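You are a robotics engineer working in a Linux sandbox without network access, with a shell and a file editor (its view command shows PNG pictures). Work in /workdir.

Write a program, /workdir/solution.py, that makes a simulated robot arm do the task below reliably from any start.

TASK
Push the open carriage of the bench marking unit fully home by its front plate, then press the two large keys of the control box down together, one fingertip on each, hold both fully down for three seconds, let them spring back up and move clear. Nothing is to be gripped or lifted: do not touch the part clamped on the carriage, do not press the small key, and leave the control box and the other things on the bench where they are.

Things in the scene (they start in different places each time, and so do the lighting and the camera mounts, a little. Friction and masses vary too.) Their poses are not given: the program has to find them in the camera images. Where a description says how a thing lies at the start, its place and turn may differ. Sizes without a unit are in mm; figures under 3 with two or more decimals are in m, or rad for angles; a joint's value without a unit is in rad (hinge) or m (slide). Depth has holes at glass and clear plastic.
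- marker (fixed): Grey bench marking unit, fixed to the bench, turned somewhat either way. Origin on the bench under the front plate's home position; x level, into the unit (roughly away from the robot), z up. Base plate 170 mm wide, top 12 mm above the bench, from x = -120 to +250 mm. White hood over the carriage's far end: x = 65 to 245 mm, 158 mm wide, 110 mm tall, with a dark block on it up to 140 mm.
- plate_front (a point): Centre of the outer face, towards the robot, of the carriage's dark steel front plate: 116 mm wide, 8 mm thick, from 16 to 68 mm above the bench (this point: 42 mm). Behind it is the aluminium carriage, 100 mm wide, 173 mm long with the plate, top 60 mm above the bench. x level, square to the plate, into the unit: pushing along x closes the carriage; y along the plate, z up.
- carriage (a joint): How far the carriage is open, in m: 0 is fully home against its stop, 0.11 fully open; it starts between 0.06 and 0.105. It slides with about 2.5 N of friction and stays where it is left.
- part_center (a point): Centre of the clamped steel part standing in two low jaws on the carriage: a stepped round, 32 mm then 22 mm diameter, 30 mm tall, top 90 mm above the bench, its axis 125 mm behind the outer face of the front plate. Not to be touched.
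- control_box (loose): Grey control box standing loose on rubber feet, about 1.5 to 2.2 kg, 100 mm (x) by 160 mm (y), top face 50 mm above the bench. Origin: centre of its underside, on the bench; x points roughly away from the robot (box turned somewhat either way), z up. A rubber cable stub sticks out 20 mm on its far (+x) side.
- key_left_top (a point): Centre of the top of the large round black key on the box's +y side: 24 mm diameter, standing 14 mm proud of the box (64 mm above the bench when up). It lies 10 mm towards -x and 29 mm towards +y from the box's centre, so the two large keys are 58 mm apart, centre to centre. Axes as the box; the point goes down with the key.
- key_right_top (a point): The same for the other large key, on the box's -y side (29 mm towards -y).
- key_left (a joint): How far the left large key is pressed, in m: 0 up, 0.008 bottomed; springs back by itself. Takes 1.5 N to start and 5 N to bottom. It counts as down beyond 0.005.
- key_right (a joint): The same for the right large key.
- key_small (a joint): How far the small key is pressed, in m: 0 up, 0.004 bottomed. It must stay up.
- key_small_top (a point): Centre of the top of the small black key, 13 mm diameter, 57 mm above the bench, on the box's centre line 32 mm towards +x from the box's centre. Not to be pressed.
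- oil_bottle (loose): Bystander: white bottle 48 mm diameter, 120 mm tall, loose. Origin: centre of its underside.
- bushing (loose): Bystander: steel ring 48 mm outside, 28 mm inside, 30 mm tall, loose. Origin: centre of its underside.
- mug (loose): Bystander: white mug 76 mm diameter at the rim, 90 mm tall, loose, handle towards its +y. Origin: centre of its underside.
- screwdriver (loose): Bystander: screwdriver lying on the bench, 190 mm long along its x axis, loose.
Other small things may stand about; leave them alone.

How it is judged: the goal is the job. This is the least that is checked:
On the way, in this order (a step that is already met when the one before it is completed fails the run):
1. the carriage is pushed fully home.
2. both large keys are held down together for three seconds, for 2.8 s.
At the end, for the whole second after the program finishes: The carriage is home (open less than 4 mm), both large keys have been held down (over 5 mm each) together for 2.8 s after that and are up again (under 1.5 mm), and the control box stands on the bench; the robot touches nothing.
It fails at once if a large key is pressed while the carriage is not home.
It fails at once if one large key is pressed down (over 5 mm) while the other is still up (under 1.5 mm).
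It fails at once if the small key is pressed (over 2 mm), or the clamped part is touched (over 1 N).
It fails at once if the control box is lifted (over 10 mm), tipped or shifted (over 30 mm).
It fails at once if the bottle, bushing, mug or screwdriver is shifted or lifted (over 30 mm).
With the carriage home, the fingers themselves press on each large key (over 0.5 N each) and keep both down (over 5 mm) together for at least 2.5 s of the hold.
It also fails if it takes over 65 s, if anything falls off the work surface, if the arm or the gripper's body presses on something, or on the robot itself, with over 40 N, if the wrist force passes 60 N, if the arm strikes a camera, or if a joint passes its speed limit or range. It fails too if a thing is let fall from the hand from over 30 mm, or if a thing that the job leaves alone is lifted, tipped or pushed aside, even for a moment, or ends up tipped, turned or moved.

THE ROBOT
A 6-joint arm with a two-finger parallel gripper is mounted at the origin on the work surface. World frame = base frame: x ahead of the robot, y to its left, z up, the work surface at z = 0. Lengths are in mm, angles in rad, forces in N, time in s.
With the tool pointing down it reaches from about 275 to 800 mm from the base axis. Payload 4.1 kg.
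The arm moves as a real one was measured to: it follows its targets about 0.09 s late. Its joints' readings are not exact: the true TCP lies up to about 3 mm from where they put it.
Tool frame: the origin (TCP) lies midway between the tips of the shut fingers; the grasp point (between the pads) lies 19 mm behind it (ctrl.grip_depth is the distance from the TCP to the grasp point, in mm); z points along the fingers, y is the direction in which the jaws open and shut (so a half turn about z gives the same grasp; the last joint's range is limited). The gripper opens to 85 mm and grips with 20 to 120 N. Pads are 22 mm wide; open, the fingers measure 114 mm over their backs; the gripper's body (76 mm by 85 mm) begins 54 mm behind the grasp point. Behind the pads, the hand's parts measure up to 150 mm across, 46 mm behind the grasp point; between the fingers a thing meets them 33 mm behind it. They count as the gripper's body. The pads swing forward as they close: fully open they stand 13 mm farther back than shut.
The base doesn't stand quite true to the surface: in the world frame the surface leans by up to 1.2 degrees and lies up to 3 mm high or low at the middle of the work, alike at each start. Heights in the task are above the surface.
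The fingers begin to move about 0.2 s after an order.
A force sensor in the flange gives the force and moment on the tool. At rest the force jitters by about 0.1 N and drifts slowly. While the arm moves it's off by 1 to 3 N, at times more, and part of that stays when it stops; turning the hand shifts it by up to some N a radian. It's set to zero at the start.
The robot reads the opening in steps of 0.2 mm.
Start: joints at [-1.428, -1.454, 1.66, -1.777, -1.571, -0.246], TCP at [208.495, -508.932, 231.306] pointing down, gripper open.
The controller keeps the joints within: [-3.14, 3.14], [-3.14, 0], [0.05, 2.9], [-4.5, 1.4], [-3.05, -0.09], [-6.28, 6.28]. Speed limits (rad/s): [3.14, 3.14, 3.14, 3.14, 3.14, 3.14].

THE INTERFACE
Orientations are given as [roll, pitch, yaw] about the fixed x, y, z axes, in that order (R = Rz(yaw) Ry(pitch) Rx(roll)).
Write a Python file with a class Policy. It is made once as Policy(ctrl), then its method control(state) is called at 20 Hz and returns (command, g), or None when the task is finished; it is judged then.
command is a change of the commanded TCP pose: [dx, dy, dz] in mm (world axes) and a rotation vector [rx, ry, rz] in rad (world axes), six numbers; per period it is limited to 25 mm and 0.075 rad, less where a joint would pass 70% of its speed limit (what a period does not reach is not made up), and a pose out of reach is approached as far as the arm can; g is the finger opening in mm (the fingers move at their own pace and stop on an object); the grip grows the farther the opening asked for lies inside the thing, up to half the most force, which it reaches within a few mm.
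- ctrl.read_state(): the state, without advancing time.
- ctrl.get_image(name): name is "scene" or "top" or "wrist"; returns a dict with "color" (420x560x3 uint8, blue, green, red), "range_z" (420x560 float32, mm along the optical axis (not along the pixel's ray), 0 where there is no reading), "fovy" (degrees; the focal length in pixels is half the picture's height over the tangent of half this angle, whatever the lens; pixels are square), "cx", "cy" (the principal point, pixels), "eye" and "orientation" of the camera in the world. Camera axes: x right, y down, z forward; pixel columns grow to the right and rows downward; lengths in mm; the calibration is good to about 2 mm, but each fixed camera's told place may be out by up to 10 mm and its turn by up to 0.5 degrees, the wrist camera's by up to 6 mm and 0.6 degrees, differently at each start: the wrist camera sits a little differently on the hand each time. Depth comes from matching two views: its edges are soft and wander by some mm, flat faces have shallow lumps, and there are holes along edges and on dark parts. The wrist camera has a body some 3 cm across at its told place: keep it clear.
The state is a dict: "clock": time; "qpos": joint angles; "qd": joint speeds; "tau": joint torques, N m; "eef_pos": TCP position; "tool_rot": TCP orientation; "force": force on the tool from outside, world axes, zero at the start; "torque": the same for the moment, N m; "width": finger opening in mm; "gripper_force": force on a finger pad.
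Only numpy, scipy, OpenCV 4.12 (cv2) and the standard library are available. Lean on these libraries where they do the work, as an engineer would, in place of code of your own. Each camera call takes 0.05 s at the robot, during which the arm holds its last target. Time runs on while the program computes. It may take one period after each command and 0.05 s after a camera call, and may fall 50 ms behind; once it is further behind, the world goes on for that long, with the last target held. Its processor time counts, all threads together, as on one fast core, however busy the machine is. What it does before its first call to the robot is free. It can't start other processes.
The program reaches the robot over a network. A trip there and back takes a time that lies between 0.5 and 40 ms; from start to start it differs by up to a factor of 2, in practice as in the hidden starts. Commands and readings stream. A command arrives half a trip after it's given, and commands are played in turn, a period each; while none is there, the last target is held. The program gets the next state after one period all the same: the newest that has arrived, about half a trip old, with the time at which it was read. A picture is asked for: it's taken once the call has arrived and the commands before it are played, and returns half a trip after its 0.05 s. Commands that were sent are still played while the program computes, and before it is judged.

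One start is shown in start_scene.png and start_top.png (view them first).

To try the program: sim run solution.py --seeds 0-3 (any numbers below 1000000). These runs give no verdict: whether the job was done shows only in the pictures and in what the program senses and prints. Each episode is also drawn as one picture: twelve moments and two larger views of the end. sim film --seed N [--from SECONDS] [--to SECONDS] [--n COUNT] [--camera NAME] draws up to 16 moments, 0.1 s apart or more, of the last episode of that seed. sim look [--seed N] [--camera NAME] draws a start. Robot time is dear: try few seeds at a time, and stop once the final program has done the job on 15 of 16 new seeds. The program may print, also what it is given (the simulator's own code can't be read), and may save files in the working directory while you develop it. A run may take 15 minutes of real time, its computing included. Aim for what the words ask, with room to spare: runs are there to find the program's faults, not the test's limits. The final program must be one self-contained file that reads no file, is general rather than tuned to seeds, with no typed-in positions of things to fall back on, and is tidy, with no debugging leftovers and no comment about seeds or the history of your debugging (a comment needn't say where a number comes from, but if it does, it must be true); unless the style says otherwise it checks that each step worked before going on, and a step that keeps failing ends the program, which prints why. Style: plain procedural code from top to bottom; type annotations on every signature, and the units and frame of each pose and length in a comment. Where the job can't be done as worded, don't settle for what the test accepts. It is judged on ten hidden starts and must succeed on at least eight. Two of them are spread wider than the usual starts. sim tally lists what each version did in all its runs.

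View /workdir/start_scene.png

View /workdir/start_top.png

```bash
cd /workdir; ls -la; sim --help; python3 -c "import sys,numpy,scipy,cv2;print(sys.version,numpy.__version__,scipy.__version__,cv2.__version__)"; nproc
```

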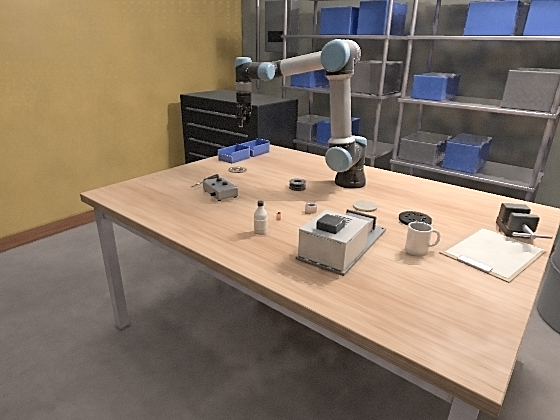

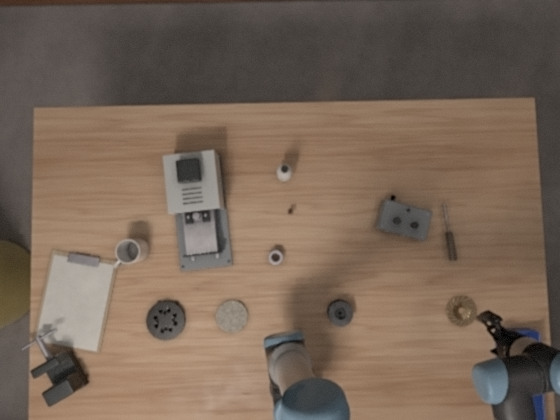

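```text
total 636
drwxr-xr-x  3 agent agent   4096 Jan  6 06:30 .
drwxr-xr-x 23 root  root    4096 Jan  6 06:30 ..
drwxr-xr-x  2 agent agent   4096 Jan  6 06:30 pics
-rw-r--r--  1 agent agent 352854 Jan  1  1970 start_scene.png
-rw-r--r--  1 agent agent 279469 Jan  1  1970 start_top.png
usage: sim [-h] {run,look,film,tally} ...

positional arguments:
  {run,look,film,tally}

options:
  -h, --help            show this help message and exit
3.13.15 (main, Aug  5 2026, 12:25:43) [GCC 15.3.0] 2.3.5 1.16.1 4.12.0
4
```

```bash
cd /workdir; sim run --help; sim look --help; sim film --help; sim tally --help; ls pics; sim look --seed 1 --camera wrist; sim look --seed 1 --camera top;  sim look --seed 2 --camera top; sim look --seed 3 --camera top; sim look --seed 4 --camera top; ls pics
```

```text
usage: sim run [-h] [--seeds SEEDS] [--film] program

positional arguments:
  program

options:
  -h, --help     show this help message and exit
  --seeds SEEDS
  --film
usage: sim look [-h] [--seed SEED] [--camera CAMERA]

options:
  -h, --help       show this help message and exit
  --seed SEED
  --camera CAMERA
usage: sim film [-h] [--seed SEED] [--from START] [--to STOP] [--n N]
                [--camera CAMERA]

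options:
  -h, --help       show this help message and exit
  --seed SEED
  --from START
  --to STOP
  --n N
  --camera CAMERA
usage: sim tally [-h] [program]

positional arguments:
  program

options:
  -h, --help  show this help message and exit
picture: /workdir/pics/look_1.png
picture: /workdir/pics/look_2.png
picture: /workdir/pics/look_3.png
picture: /workdir/pics/look_4.png
picture: /workdir/pics/look_5.png
look_1.png
look_2.png
look_3.png
look_4.png
look_5.png
```

```bash
cd /workdir; for s in 5 6 7 8; do sim look --seed $s --camera top; done; python3 -c "
import cv2,numpy as np
ims=[cv2.imread(f'pics/look_{i}.png') for i in range(1,10)]
print([i.shape for i in ims])
cv2.imwrite('pics/m.png',np.vstack([np.hstack(ims[i*3:i*3+3]) for i in range(3)]))"
```

View /workdir/pics/m.png

```text
picture: /workdir/pics/look_6.png
picture: /workdir/pics/look_7.png
picture: /workdir/pics/look_8.png
picture: /workdir/pics/look_9.png
[(420, 560, 3), (420, 560, 3), (420, 560, 3), (420, 560, 3), (420, 560, 3), (420, 560, 3), (420, 560, 3), (420, 560, 3), (420, 560, 3)]
```

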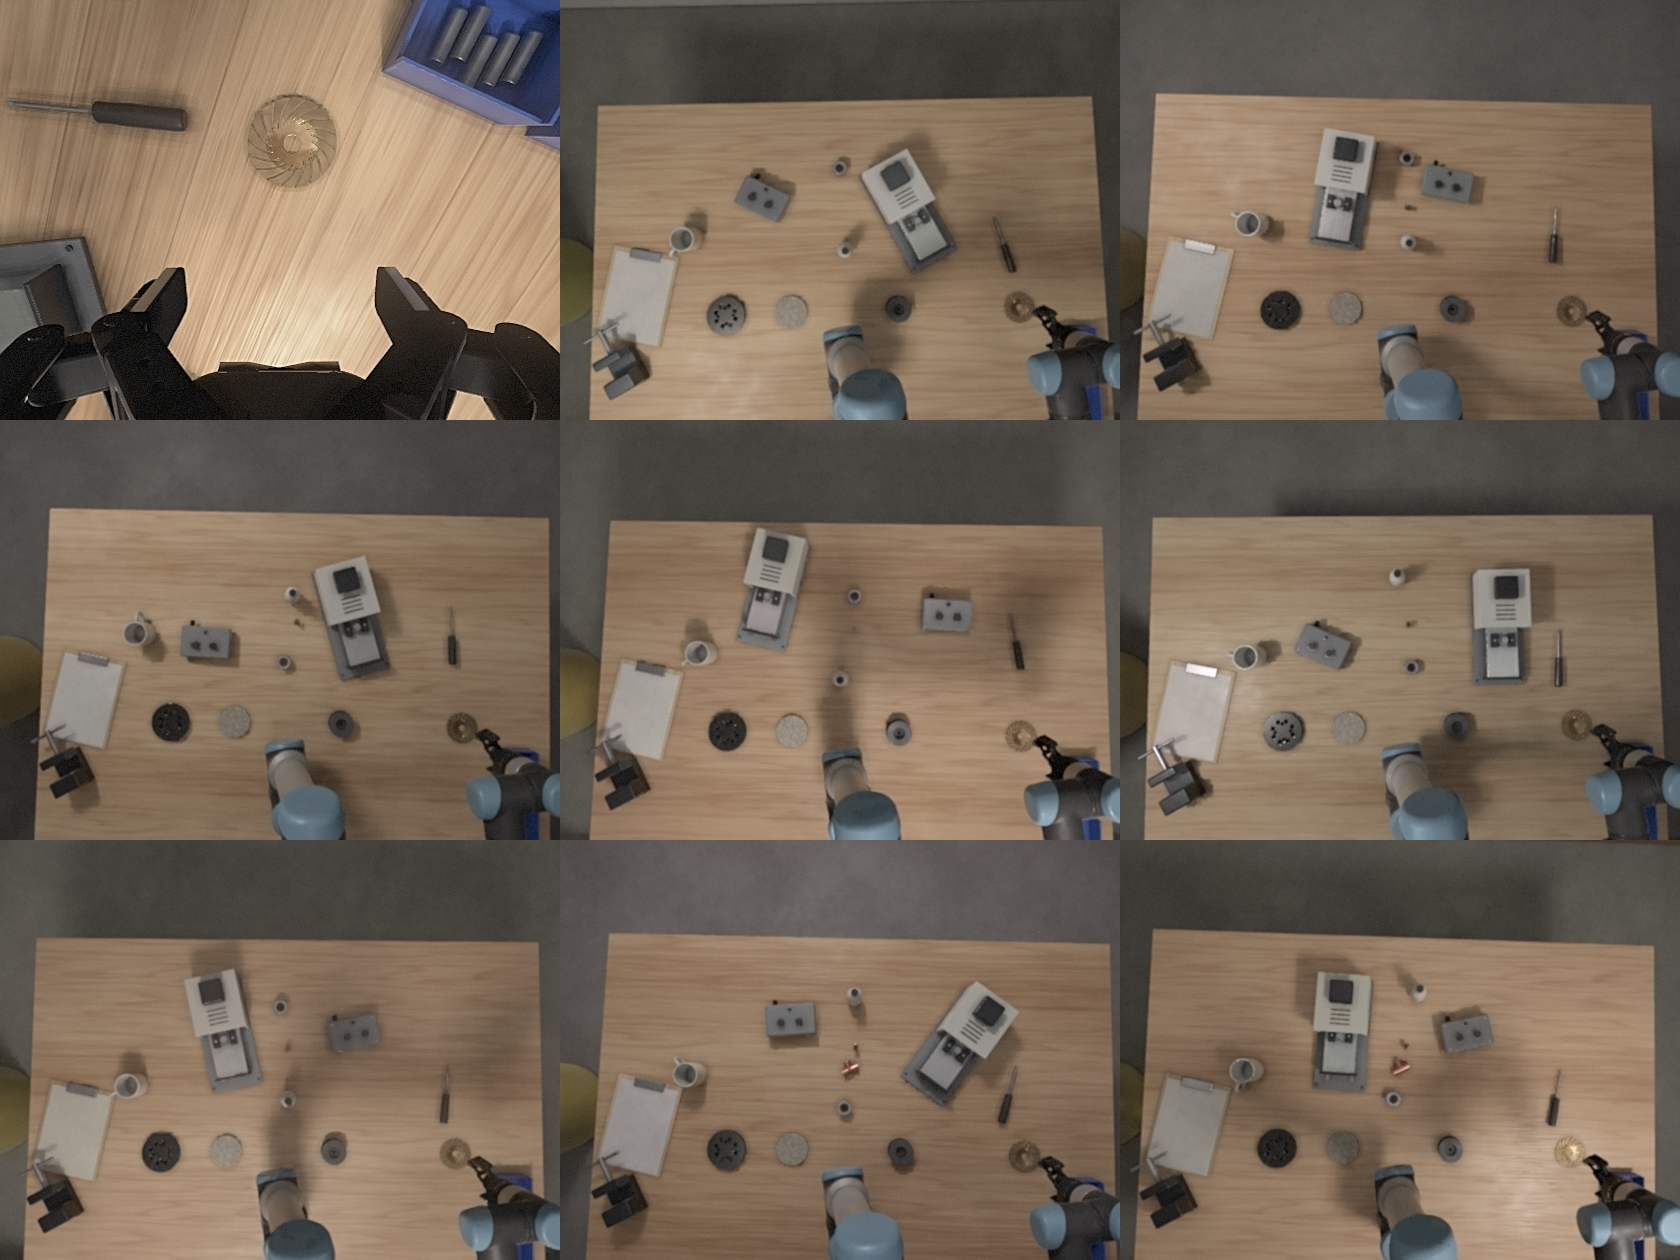

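```bash
cd /workdir; mkdir -p data dev; cat > dev/grab.py <<'E'
import numpy as np, pickle, time, os
class Policy:
    def __init__(self, ctrl):
        self.c=ctrl
    def control(self, s):
        d={n:self.c.get_image(n) for n in ("top","scene","wrist")}
        d['state']=s
        k=len([f for f in os.listdir('/workdir/data') if f.startswith('g')])
        pickle.dump(d,open(f'/workdir/data/g{k}_{int(abs(d["top"]["eye"][0])*100)}.pkl','wb'))
        print(s, self.c.grip_depth)
        for n in ("top","scene","wrist"): print(n,{k:v for k,v in d[n].items() if k not in('color','range_z')})
        return None
E
sim run dev/grab.py --seeds 1-1; ls data
```

```text
seed 1: ran (1.5 s)
  peaks (forces smoothed over 0.04 s; joint_speed as a share of its limit): {'wrist_N': 0.02, 'joint_speed': 0.0}
  printed:
    {'clock': 0.0, 'qpos': array([-1.428096, -1.453488,  1.660008, -1.777308, -1.5708  , -0.246096]), 'qd': array([-0.00027688,  0.00049737, -0.00179733, -0.00024798,  0.00185176,
            0.00168609]), 'tau': array([ 2.52064572e-01, -2.82211739e+01, -2.26175893e+01, -2.50474676e+00,
            9.26620496e-03,  4.85633455e-03]), 'eef_pos': array([ 208.49663334, -508.93099106,  231.29665703]), 'tool_rot': array([ 3.14159112e+00,  8.97078027e-06, -1.18200000e+00]), 'force': array([0., 0., 0.]), 'torque': array([0.01274822, 0.00849832, 0.00480367]), 'gripper_force': 0.0, 'width': 85.34} 18.700000000000003
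    top {'fovy': 57.19177536358251, 'cx': 284.2704970025701, 'cy': 202.17404193962068, 'eye': array([ 480.30696893,   30.35395699, 1288.86736063]), 'orientation': array([-3.07464329e+00, -3.05510446e-03, -1.59081767e+00])}
    scene {'fovy': 57.14277534819654, 'cx': 276.3132813438614, 'cy': 206.62395569281793, 'eye': array([1610.03880655,  826.25869387,  612.84627214]), 'orientation': array([-1.97250328, -0.00435425,  2.221974  ])}
    wrist {'fovy': 67.46799782033081, 'cx': 283.1777891926648, 'cy': 212.27187265650574, 'eye': array([ 236.76789145, -570.40678896,  374.0718802 ]), 'orientation': array([ 2.87262620e+00,  2.05848396e-05, -2.75183262e+00])}
1 run
g0_48030.pkl
```

```bash
cd /workdir; cat > dev/v.py <<'E'
import numpy as np,cv2,pickle,sys
from scipy.spatial.transform import Rotation as Ro
def cloud(im):
    z=im['range_z'].astype(float);f=210/np.tan(np.radians(im['fovy'])/2)
    v,u=np.mgrid[:420,:560]
    P=np.stack([(u-im['cx'])/f*z,(v-im['cy'])/f*z,z],-1)
    return P@Ro.from_euler('xyz',im['orientation']).as_matrix().T+im['eye'],z>0
def hv(im,lo=-10,hi=150):
    P,ok=cloud(im)
    c=cv2.applyColorMap(np.clip((P[...,2]-lo)/(hi-lo)*255,0,255).astype(np.uint8),cv2.COLORMAP_TURBO);c[~ok]=0
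    return c
if __name__=='__main__':
    d=pickle.load(open(sys.argv[1],'rb'))
    o=np.vstack([np.hstack([d[n]['color'],hv(d[n])]) for n in('top','scene','wrist')])
    cv2.imwrite('pics/m.png',cv2.resize(o,None,fx=1.4,fy=1.4))
E
python3 dev/v.py data/g0*
```

View /workdir/pics/m.png

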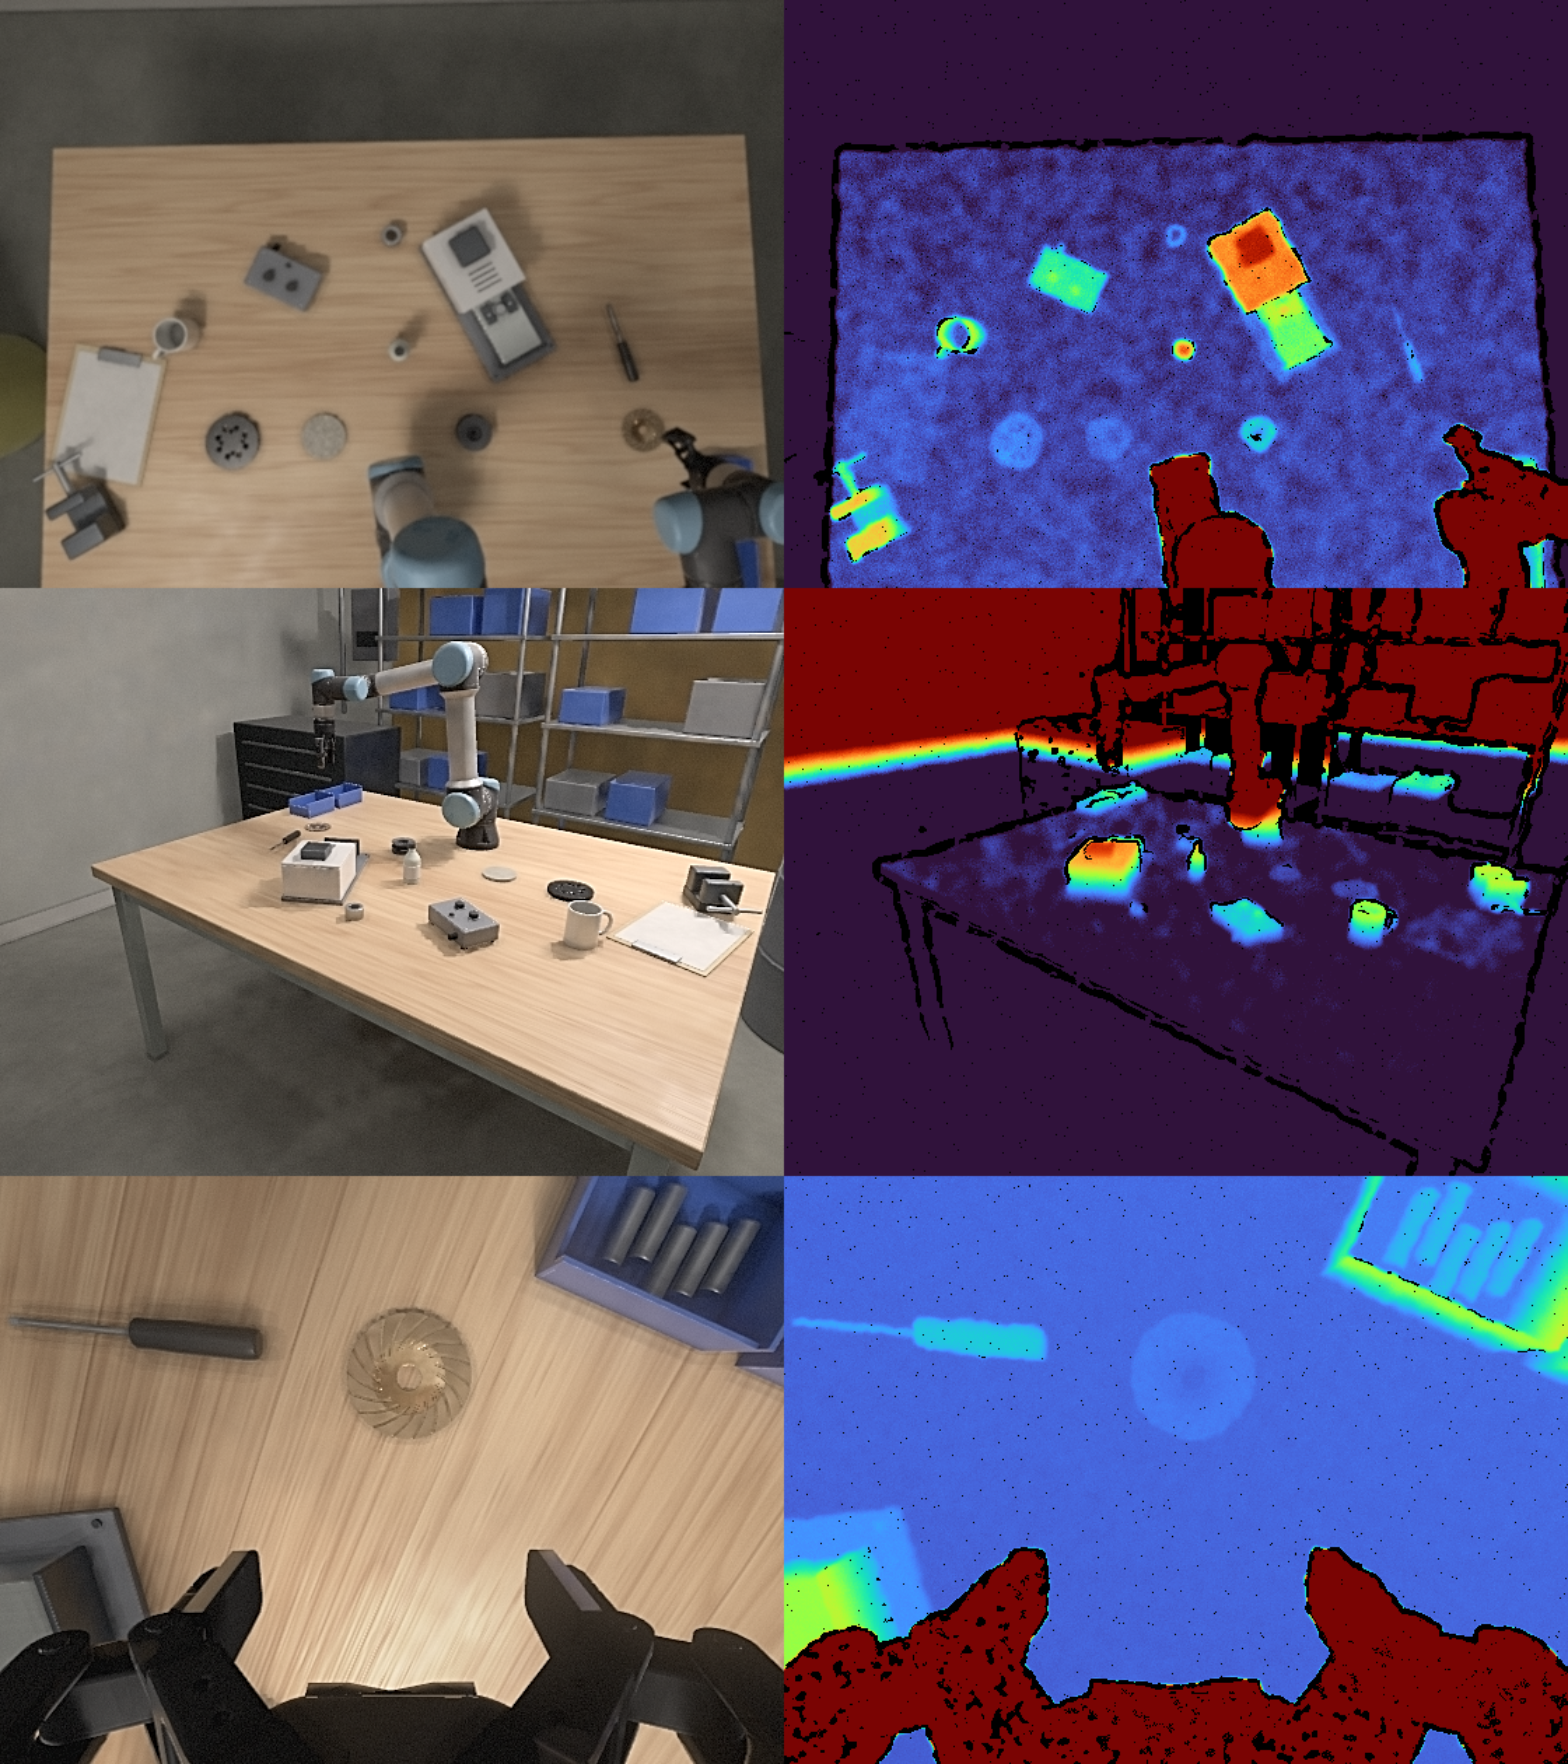

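```bash
cd /workdir; cat > dev/base.py <<'E'
import numpy as np, cv2, pickle, time
from scipy.spatial.transform import Rotation
PERIOD=0.05
def point_cloud(image):
    depth=image["range_z"]; f=0.5*depth.shape[0]/np.tan(np.radians(image["fovy"])/2)
    v,u=np.indices(depth.shape)
    P=np.stack([(u-image["cx"])/f*depth,(v-image["cy"])/f*depth,depth],-1)[depth>0]
    return P@Rotation.from_euler("xyz",image["orientation"]).as_matrix().T+image["eye"]
def fit_bench(P):
    P=P[(np.abs(P[:,2])<35)][::7]
    A=np.c_[P[:,:2],np.ones(len(P))]; keep=np.ones(len(P),bool)
    for tol in (12,8,5,4,4):
        c=np.linalg.lstsq(A[keep],P[keep,2],rcond=None)[0]; keep=np.abs(A@c-P[:,2])<tol
    return c
CELL=5.;LO=np.array([100.,-750.]);SH=(190,300)
def match(H,parts,half):
    g=(np.indices((2*half+1,)*2).transpose(1,2,0)-half)*CELL
    best=(-1,)
    for yaw in np.radians(np.arange(-66,67,3)):
        x=g@[np.cos(yaw),np.sin(yaw)];y=g@[-np.sin(yaw),np.cos(yaw)]
        S=0
        for (x0,x1,w,lo,hi,wt) in parts:
            m=((x>=x0)&(x<=x1)&(abs(y)<=w)).astype(np.float32)
            S=S+wt*cv2.filter2D(((H>lo)&(H<hi)).astype(np.float32),-1,m/m.sum(),borderType=cv2.BORDER_CONSTANT)
        i=np.unravel_index(S.argmax(),S.shape)
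        if S[i]>best[0]: best=(S[i],LO+(np.array(i)+.5)*CELL,yaw)
    return best
def survey(im):
    P=point_cloud(im);c=fit_bench(P);h=P[:,2]-P[:,:2]@c[:2]-c[2]
    ij=np.floor((P[:,:2]-LO)/CELL).astype(int);ok=((ij>=0)&(ij<SH)).all(1)
    H=np.full(SH,-99.,np.float32);np.maximum.at(H,tuple(ij[ok].T),h[ok])
    m=match(H,[(-90,90,79,95,155,.7),(-210,-95,50,45,100,.3)],46)
    g=LO+(np.indices(SH).transpose(1,2,0)+.5)*CELL-m[1];yaw=m[2]
    x=g@[np.cos(yaw),np.sin(yaw)];y=g@[-np.sin(yaw),np.cos(yaw)]
    H2=H.copy();H2[(x>-280)&(x<100)&(abs(y)<90)]=0
    b=match(H2,[(-50,50,80,35,72,2),(-65,65,95,35,72,-1.54)],24)
    return c,(m[0],m[1]-155*np.array([np.cos(yaw),np.sin(yaw)]),yaw),b,H
def down(yaw): return Rotation.from_euler('xyz',[np.pi,0,yaw])
def move(ctrl,pos,rot,g,speed=300.):
    s=ctrl.read_state();p0=s['eef_pos'];r0=Rotation.from_euler('xyz',s['tool_rot'])
    cyl=lambda p:np.array([np.hypot(p[0],p[1]),np.arctan2(p[1],p[0]),p[2]])
    a,b=cyl(p0),cyl(pos);rv=(rot*r0.inv()).as_rotvec()
    L=np.linalg.norm((b-a)*[1,max(a[0],b[0]),1])
    n=int(max(np.pi/2*L/speed,np.pi/2*np.linalg.norm(rv)/1.0,.4)/PERIOD)+1
    u=(1-np.cos(np.linspace(0,np.pi,n+1)))/2;c=a+u[:,None]*(b-a)
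    path=np.c_[c[:,0]*np.cos(c[:,1]),c[:,0]*np.sin(c[:,1]),c[:,2],u[:,None]*rv]
    for d in np.diff(path,axis=0): yield d,g
    for _ in range(8): yield np.zeros(6),g
    s=ctrl.read_state();print('moved',round(s['clock'],2),(s['eef_pos']-pos).round(2),(rot*Rotation.from_euler('xyz',s['tool_rot']).inv()).magnitude().round(4),s['force'].round(2),s['torque'].round(3),s['width'])
E
cat dev/base.py > dev/look.py; cat >> dev/look.py <<'E'
def job(ctrl):
    D={}
    def snap(k,n='wrist'): D[k]=ctrl.get_image(n);D[k]['state']=ctrl.read_state()
    snap('top','top');snap('start');t=time.process_time()
    c,m,b,H=survey(D['top']);print(c,m,b,time.process_time()-t)
    ax=np.array([np.cos(m[2]),np.sin(m[2])])
    yield from move(ctrl,np.r_[m[1]-50*ax,220],down(m[2]),85.)
    snap('m_open')
    yield from move(ctrl,np.r_[m[1]-50*ax,220],down(m[2]),0.)
    for _ in range(10): yield np.zeros(6),0.
    snap('m_shut')
    yield from move(ctrl,np.r_[m[1]-90*ax,170],down(m[2]),0.)
    snap('m_low')
    yield from move(ctrl,np.r_[m[1]-50*ax,220],down(m[2]),48.)
    ax=np.array([np.cos(b[2]),np.sin(b[2])])
    yield from move(ctrl,np.r_[b[1]-30*ax,220],down(b[2]),48.)
    snap('b_high')
    yield from move(ctrl,np.r_[b[1]-30*ax,130],down(b[2]),48.)
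    snap('b_low');snap('b_low2')
    yield from move(ctrl,np.r_[b[1]-30*ax,100],down(b[2]),48.)
    snap('b_vlow')
    pickle.dump(D,open(f'/workdir/data/l_{int(abs(D["top"]["eye"][0])*100)}.pkl','wb'));print(int(abs(D["top"]["eye"][0])*100))
class Policy:
    def __init__(s,c): s.j=job(c)
    def control(s,st): return next(s.j,None)
E
cd dev; python3 -c "
from base import *
import glob
d=pickle.load(open(glob.glob('../data/g0*')[0],'rb'));t=time.process_time();r=survey(d['top']);print(r[:3],time.process_time()-t)"
```

```text
(array([-6.22238077e-03,  2.04046831e-04,  2.83973259e+00]), (np.float32(0.9572304), array([ 473.26606241, -220.        ]), np.float64(0.5235987755982988)), (np.float32(0.92707026), array([577.5, 292.5]), np.float64(-0.47123889803846897))) 4.139432564000001
```

```bash
cd /workdir/dev; python3 - <<'E'
s=open('base.py').read()
a=s.index('CELL=5.');b=s.index('def down')
new='''CELL=4.;LO=np.array([100.,-750.]);SH=(238,375)
def rect(H,lo,hi,size):
    m=((H>lo)&(H<hi)).astype(np.uint8)
    m=cv2.morphologyEx(m,cv2.MORPH_CLOSE,np.ones((3,3),np.uint8))
    m=cv2.morphologyEx(m,cv2.MORPH_OPEN,cv2.getStructuringElement(cv2.MORPH_ELLIPSE,(15,15)))
    out=[]
    for c in cv2.findContours(m,cv2.RETR_EXTERNAL,cv2.CHAIN_APPROX_NONE)[0]:
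        p=(LO+(c[:,0,::-1]+.5)*CELL).astype(np.float32)
        ctr,wh,ang=cv2.minAreaRect(p)
        out.append((np.abs(np.sort(wh)-np.sort(size)).max(),np.array(ctr),np.radians(ang)+(np.pi/2 if wh[0]>wh[1] else 0),wh))
    print(out)
    return min(out,key=lambda o:o[0])
def survey(im):
    P=point_cloud(im);c=fit_bench(P);h=P[:,2]-P[:,:2]@c[:2]-c[2]
    ij=np.floor((P[:,:2]-LO)/CELL).astype(int);ok=((ij>=0)&(ij<SH)).all(1)
    H=np.full(SH,-99.,np.float32);np.maximum.at(H,tuple(ij[ok].T),h[ok].astype(np.float32))
    m=rect(H,95,160,(158,180));yaw=(m[2]+np.pi)%np.pi-np.pi/2
    g=LO+(np.indices(SH).transpose(1,2,0)+.5)*CELL-m[1]
    x=g@[np.cos(yaw),np.sin(yaw)];y=g@[-np.sin(yaw),np.cos(yaw)]
    H2=H.copy();H2[(x>-280)&(x<100)&(abs(y)<90)]=0
    b=rect(H2,32,75,(100,160))
    return c,(m[0],m[1]-155*np.array([np.cos(yaw),np.sin(yaw)]),yaw),(b[0],b[1],(b[2]+np.pi/2)%np.pi-np.pi/2),H
'''
l=open('look.py').read().replace(s,'')
s=s[:a]+new+s[b:]
open('base.py','w').write(s);open('look.py','w').write(s+l)
E
python3 -c "
from base import *
import glob
d=pickle.load(open(glob.glob('../data/g0*')[0],'rb'));t=time.process_time();r=survey(d['top']);print(r[:3],time.process_time()-t)"; cd ..; sim run dev/look.py --seeds 1-2
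```

```text
[(np.float64(2.2623748779296875), array([ 606.41278076, -143.8789978 ]), np.float64(2.053309617439675), (180.0347137451172, 155.7376251220703))]
[(np.float64(2.580810546875), array([578.79998779, 291.6000061 ]), np.float64(2.677945096238595), (157.419189453125, 101.9646987915039))]
(array([-6.22238077e-03,  2.04046831e-04,  2.83973259e+00]), (np.float64(2.2623748779296875), array([ 469.10889248, -215.80008138]), np.float64(0.48251329064477844)), (np.float64(2.580810546875), array([578.79998779, 291.6000061 ]), np.float64(-0.463647557351198))) 0.6356138760000001
seed 1: stopped at 3.32 s: the program stopped with an error, or used up its computing time (3.32 s, 0.13 s of it while the program computed)
  peaks (forces smoothed over 0.04 s; joint_speed as a share of its limit): {'wrist_N': 0.33, 'joint_speed': 0.19}
  printed:
    Traceback (most recent call last):
      File "/workdir/dev/look.py", line 73, in control
        def control(s,st): return next(s.j,None)
                                  ~~~~^^^^^^^^^^
      File "/workdir/dev/look.py", line 55, in job
        yield from move(ctrl,np.r_[m[1]-50*ax,220],down(m[2]),85.)
      File "/workdir/dev/look.py", line 48, in move
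        s=ctrl.read_state();print('moved',round(s['clock'],2),(s['eef_pos']-pos).round(2),(rot*Rotation.from_euler('xyz',s['tool_rot']).inv()).magnitude().round(4),s['force'].round(2),s['torque'].round(3),s['width'])
                                                                                          ^^^^^^^^^^^^^^^^^^^^^^^^^^^^^^^^^^^^^^^^^^^^^^^^^^^^^^^^^^^^^^^^^^^^^^
    AttributeError: 'float' object has no attribute 'round'
    [(np.float64(2.2623748779296875), array([ 606.41278076, -143.8789978 ]), np.float64(2.053309617439675), (180.0347137451172, 155.7376251220703))]
    [(np.float64(2.580810546875), array([578.79998779, 291.6000061 ]), np.float64(2.677945096238595), (157.419189453125, 101.9646987915039))]
    [-6.22238077e-03  2.04046831e-04  2.83973259e+00] (np.float64(2.2623748779296875), array([ 469.10889248, -215.80008138]), np.float64(0.48251329064477844)) (np.float64(2.580810546875), array([578.79998779, 291.6000061 ]), np.float64(-0.463647557351198)) 0.29354989
seed 2: stopped at 5.26 s: the program stopped with an error, or used up its computing time (5.26 s, 0.07 s of it while the program computed)
  peaks (forces smoothed over 0.04 s; joint_speed as a share of its limit): {'wrist_N': 0.26, 'joint_speed': 0.17}
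  printed:
    Traceback (most recent call last):
      File "/workdir/dev/look.py", line 73, in control
        def control(s,st): return next(s.j,None)
                                  ~~~~^^^^^^^^^^
      File "/workdir/dev/look.py", line 55, in job
        yield from move(ctrl,np.r_[m[1]-50*ax,220],down(m[2]),85.)
      File "/workdir/dev/look.py", line 48, in move
        s=ctrl.read_state();print('moved',round(s['clock'],2),(s['eef_pos']-pos).round(2),(rot*Rotation.from_euler('xyz',s['tool_rot']).inv()).magnitude().round(4),s['force'].round(2),s['torque'].round(3),s['width'])
                                                                                          ^^^^^^^^^^^^^^^^^^^^^^^^^^^^^^^^^^^^^^^^^^^^^^^^^^^^^^^^^^^^^^^^^^^^^^
    AttributeError: 'float' object has no attribute 'round'
    [(np.float64(1.7162322998046875), array([699.69244385, 197.53846741]), np.float64(1.4464413512741916), (156.2837677001953, 181.58685302734375))]
    [(np.float64(2.8369293212890625), array([ 642.23529053, -133.05885315]), np.float64(2.896614057551693), (157.16307067871094, 97.9843978881836))]
    [ 1.96987074e-04 -5.93583251e-03  4.00509422e+00] (np.float64(1.7162322998046875), array([545.88937259, 216.76384834]), np.float64(-0.12435497552070451)) (np.float64(2.8369293212890625), array([ 642.23529053, -133.05885315]), np.float64(-0.24497859603810035)) 0.7281646950000003
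seed 1 drawn, picture: /workdir/pics/film_3_1.png
seed 2 drawn, picture: /workdir/pics/film_3_2.png
2 run
```

```bash
cd /workdir; sed -i "s/(rot\*Rotation.from_euler('xyz',s\['tool_rot'\]).inv()).magnitude().round(4)/round((rot*Rotation.from_euler('xyz',s['tool_rot']).inv()).magnitude(),4)/; /^    print(out)/d" dev/base.py dev/look.py; sim run dev/look.py --seeds 1-2; ls data
```

```text
seed 1: ran (13.6 s)
  peaks (forces smoothed over 0.04 s; joint_speed as a share of its limit): {'wrist_N': 1.75, 'joint_speed': 0.29}
  printed:
    [-6.22238077e-03  2.04046831e-04  2.83973259e+00] (np.float64(2.2623748779296875), array([ 469.10889248, -215.80008138]), np.float64(0.48251329064477844)) (np.float64(2.580810546875), array([578.79998779, 291.6000061 ]), np.float64(-0.463647557351198)) 0.500842816
    moved 3.17 [ 0.    0.   -0.01] 0.0 [ 0.29  5.92 -0.13] [ 0.033 -0.009  0.095] 85.0
    moved 4.09 [ 0.01 -0.01  0.01] 0.0001 [ 0.24  6.24 -0.27] [0.025 0.    0.082] 0.0
    moved 5.51 [-0.01  0.02 -0.03] 0.0001 [1.02 6.4  0.53] [ 0.037 -0.019  0.106] 0.0
    moved 6.42 [0.03 0.01 0.01] 0.0001 [ 0.12  6.08 -0.34] [0.019 0.009 0.098] 47.940000000000005
    moved 10.28 [-0.03  0.02 -0.03] 0.0001 [ 1.28  2.1  -0.78] [0.029 0.002 0.058] 47.940000000000005
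    moved 11.24 [ 0.   -0.02 -0.01] 0.0 [ 1.65  2.85 -0.47] [ 0.035 -0.018  0.065] 47.940000000000005
    moved 12.22 [ 0.01 -0.02 -0.  ] 0.0 [1.97 1.89 0.42] [ 0.016 -0.011  0.053] 47.940000000000005
    48030
seed 2: ran (14.34 s, 0.07 s of it while the program computed)
  peaks (forces smoothed over 0.04 s; joint_speed as a share of its limit): {'wrist_N': 1.75, 'joint_speed': 0.21}
  printed:
    [ 1.96987074e-04 -5.93583251e-03  4.00509422e+00] (np.float64(1.7162322998046875), array([545.88937259, 216.76384834]), np.float64(-0.12435497552070451)) (np.float64(2.8369293212890625), array([ 642.23529053, -133.05885315]), np.float64(-0.24497859603810035)) 0.14076201400000005
    moved 5.25 [-0.01  0.02 -0.01] 0.0001 [0.45 0.83 0.03] [-0.011  0.008  0.015] 85.0
    moved 6.17 [-0.   -0.01 -0.  ] 0.0 [0.53 0.73 0.05] [-0.001 -0.004 -0.011] 0.0
    moved 7.58 [-0.02  0.01 -0.01] 0.0001 [-0.11  1.51  0.06] [-0.013 -0.007 -0.017] 0.0
    moved 8.51 [ 0.    0.02 -0.  ] 0.0 [-0.47  0.94 -0.75] [-0.    -0.009 -0.014] 47.940000000000005
    moved 11.01 [-0.   -0.02 -0.01] 0.0 [0.63 1.27 0.17] [0.005 0.013 0.003] 47.940000000000005
    moved 11.97 [-0.01  0.02  0.01] 0.0 [0.87 0.44 0.59] [-0.007 -0.003  0.013] 47.940000000000005
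    moved 12.96 [-0.01  0.   -0.02] 0.0 [0.06 0.45 0.4 ] [ 0.018 -0.003 -0.021] 47.940000000000005
    49527
seed 1 drawn, picture: /workdir/pics/film_5_1.png
seed 2 drawn, picture: /workdir/pics/film_5_2.png
2 run
g0_48030.pkl
l_48030.pkl
l_49527.pkl
```

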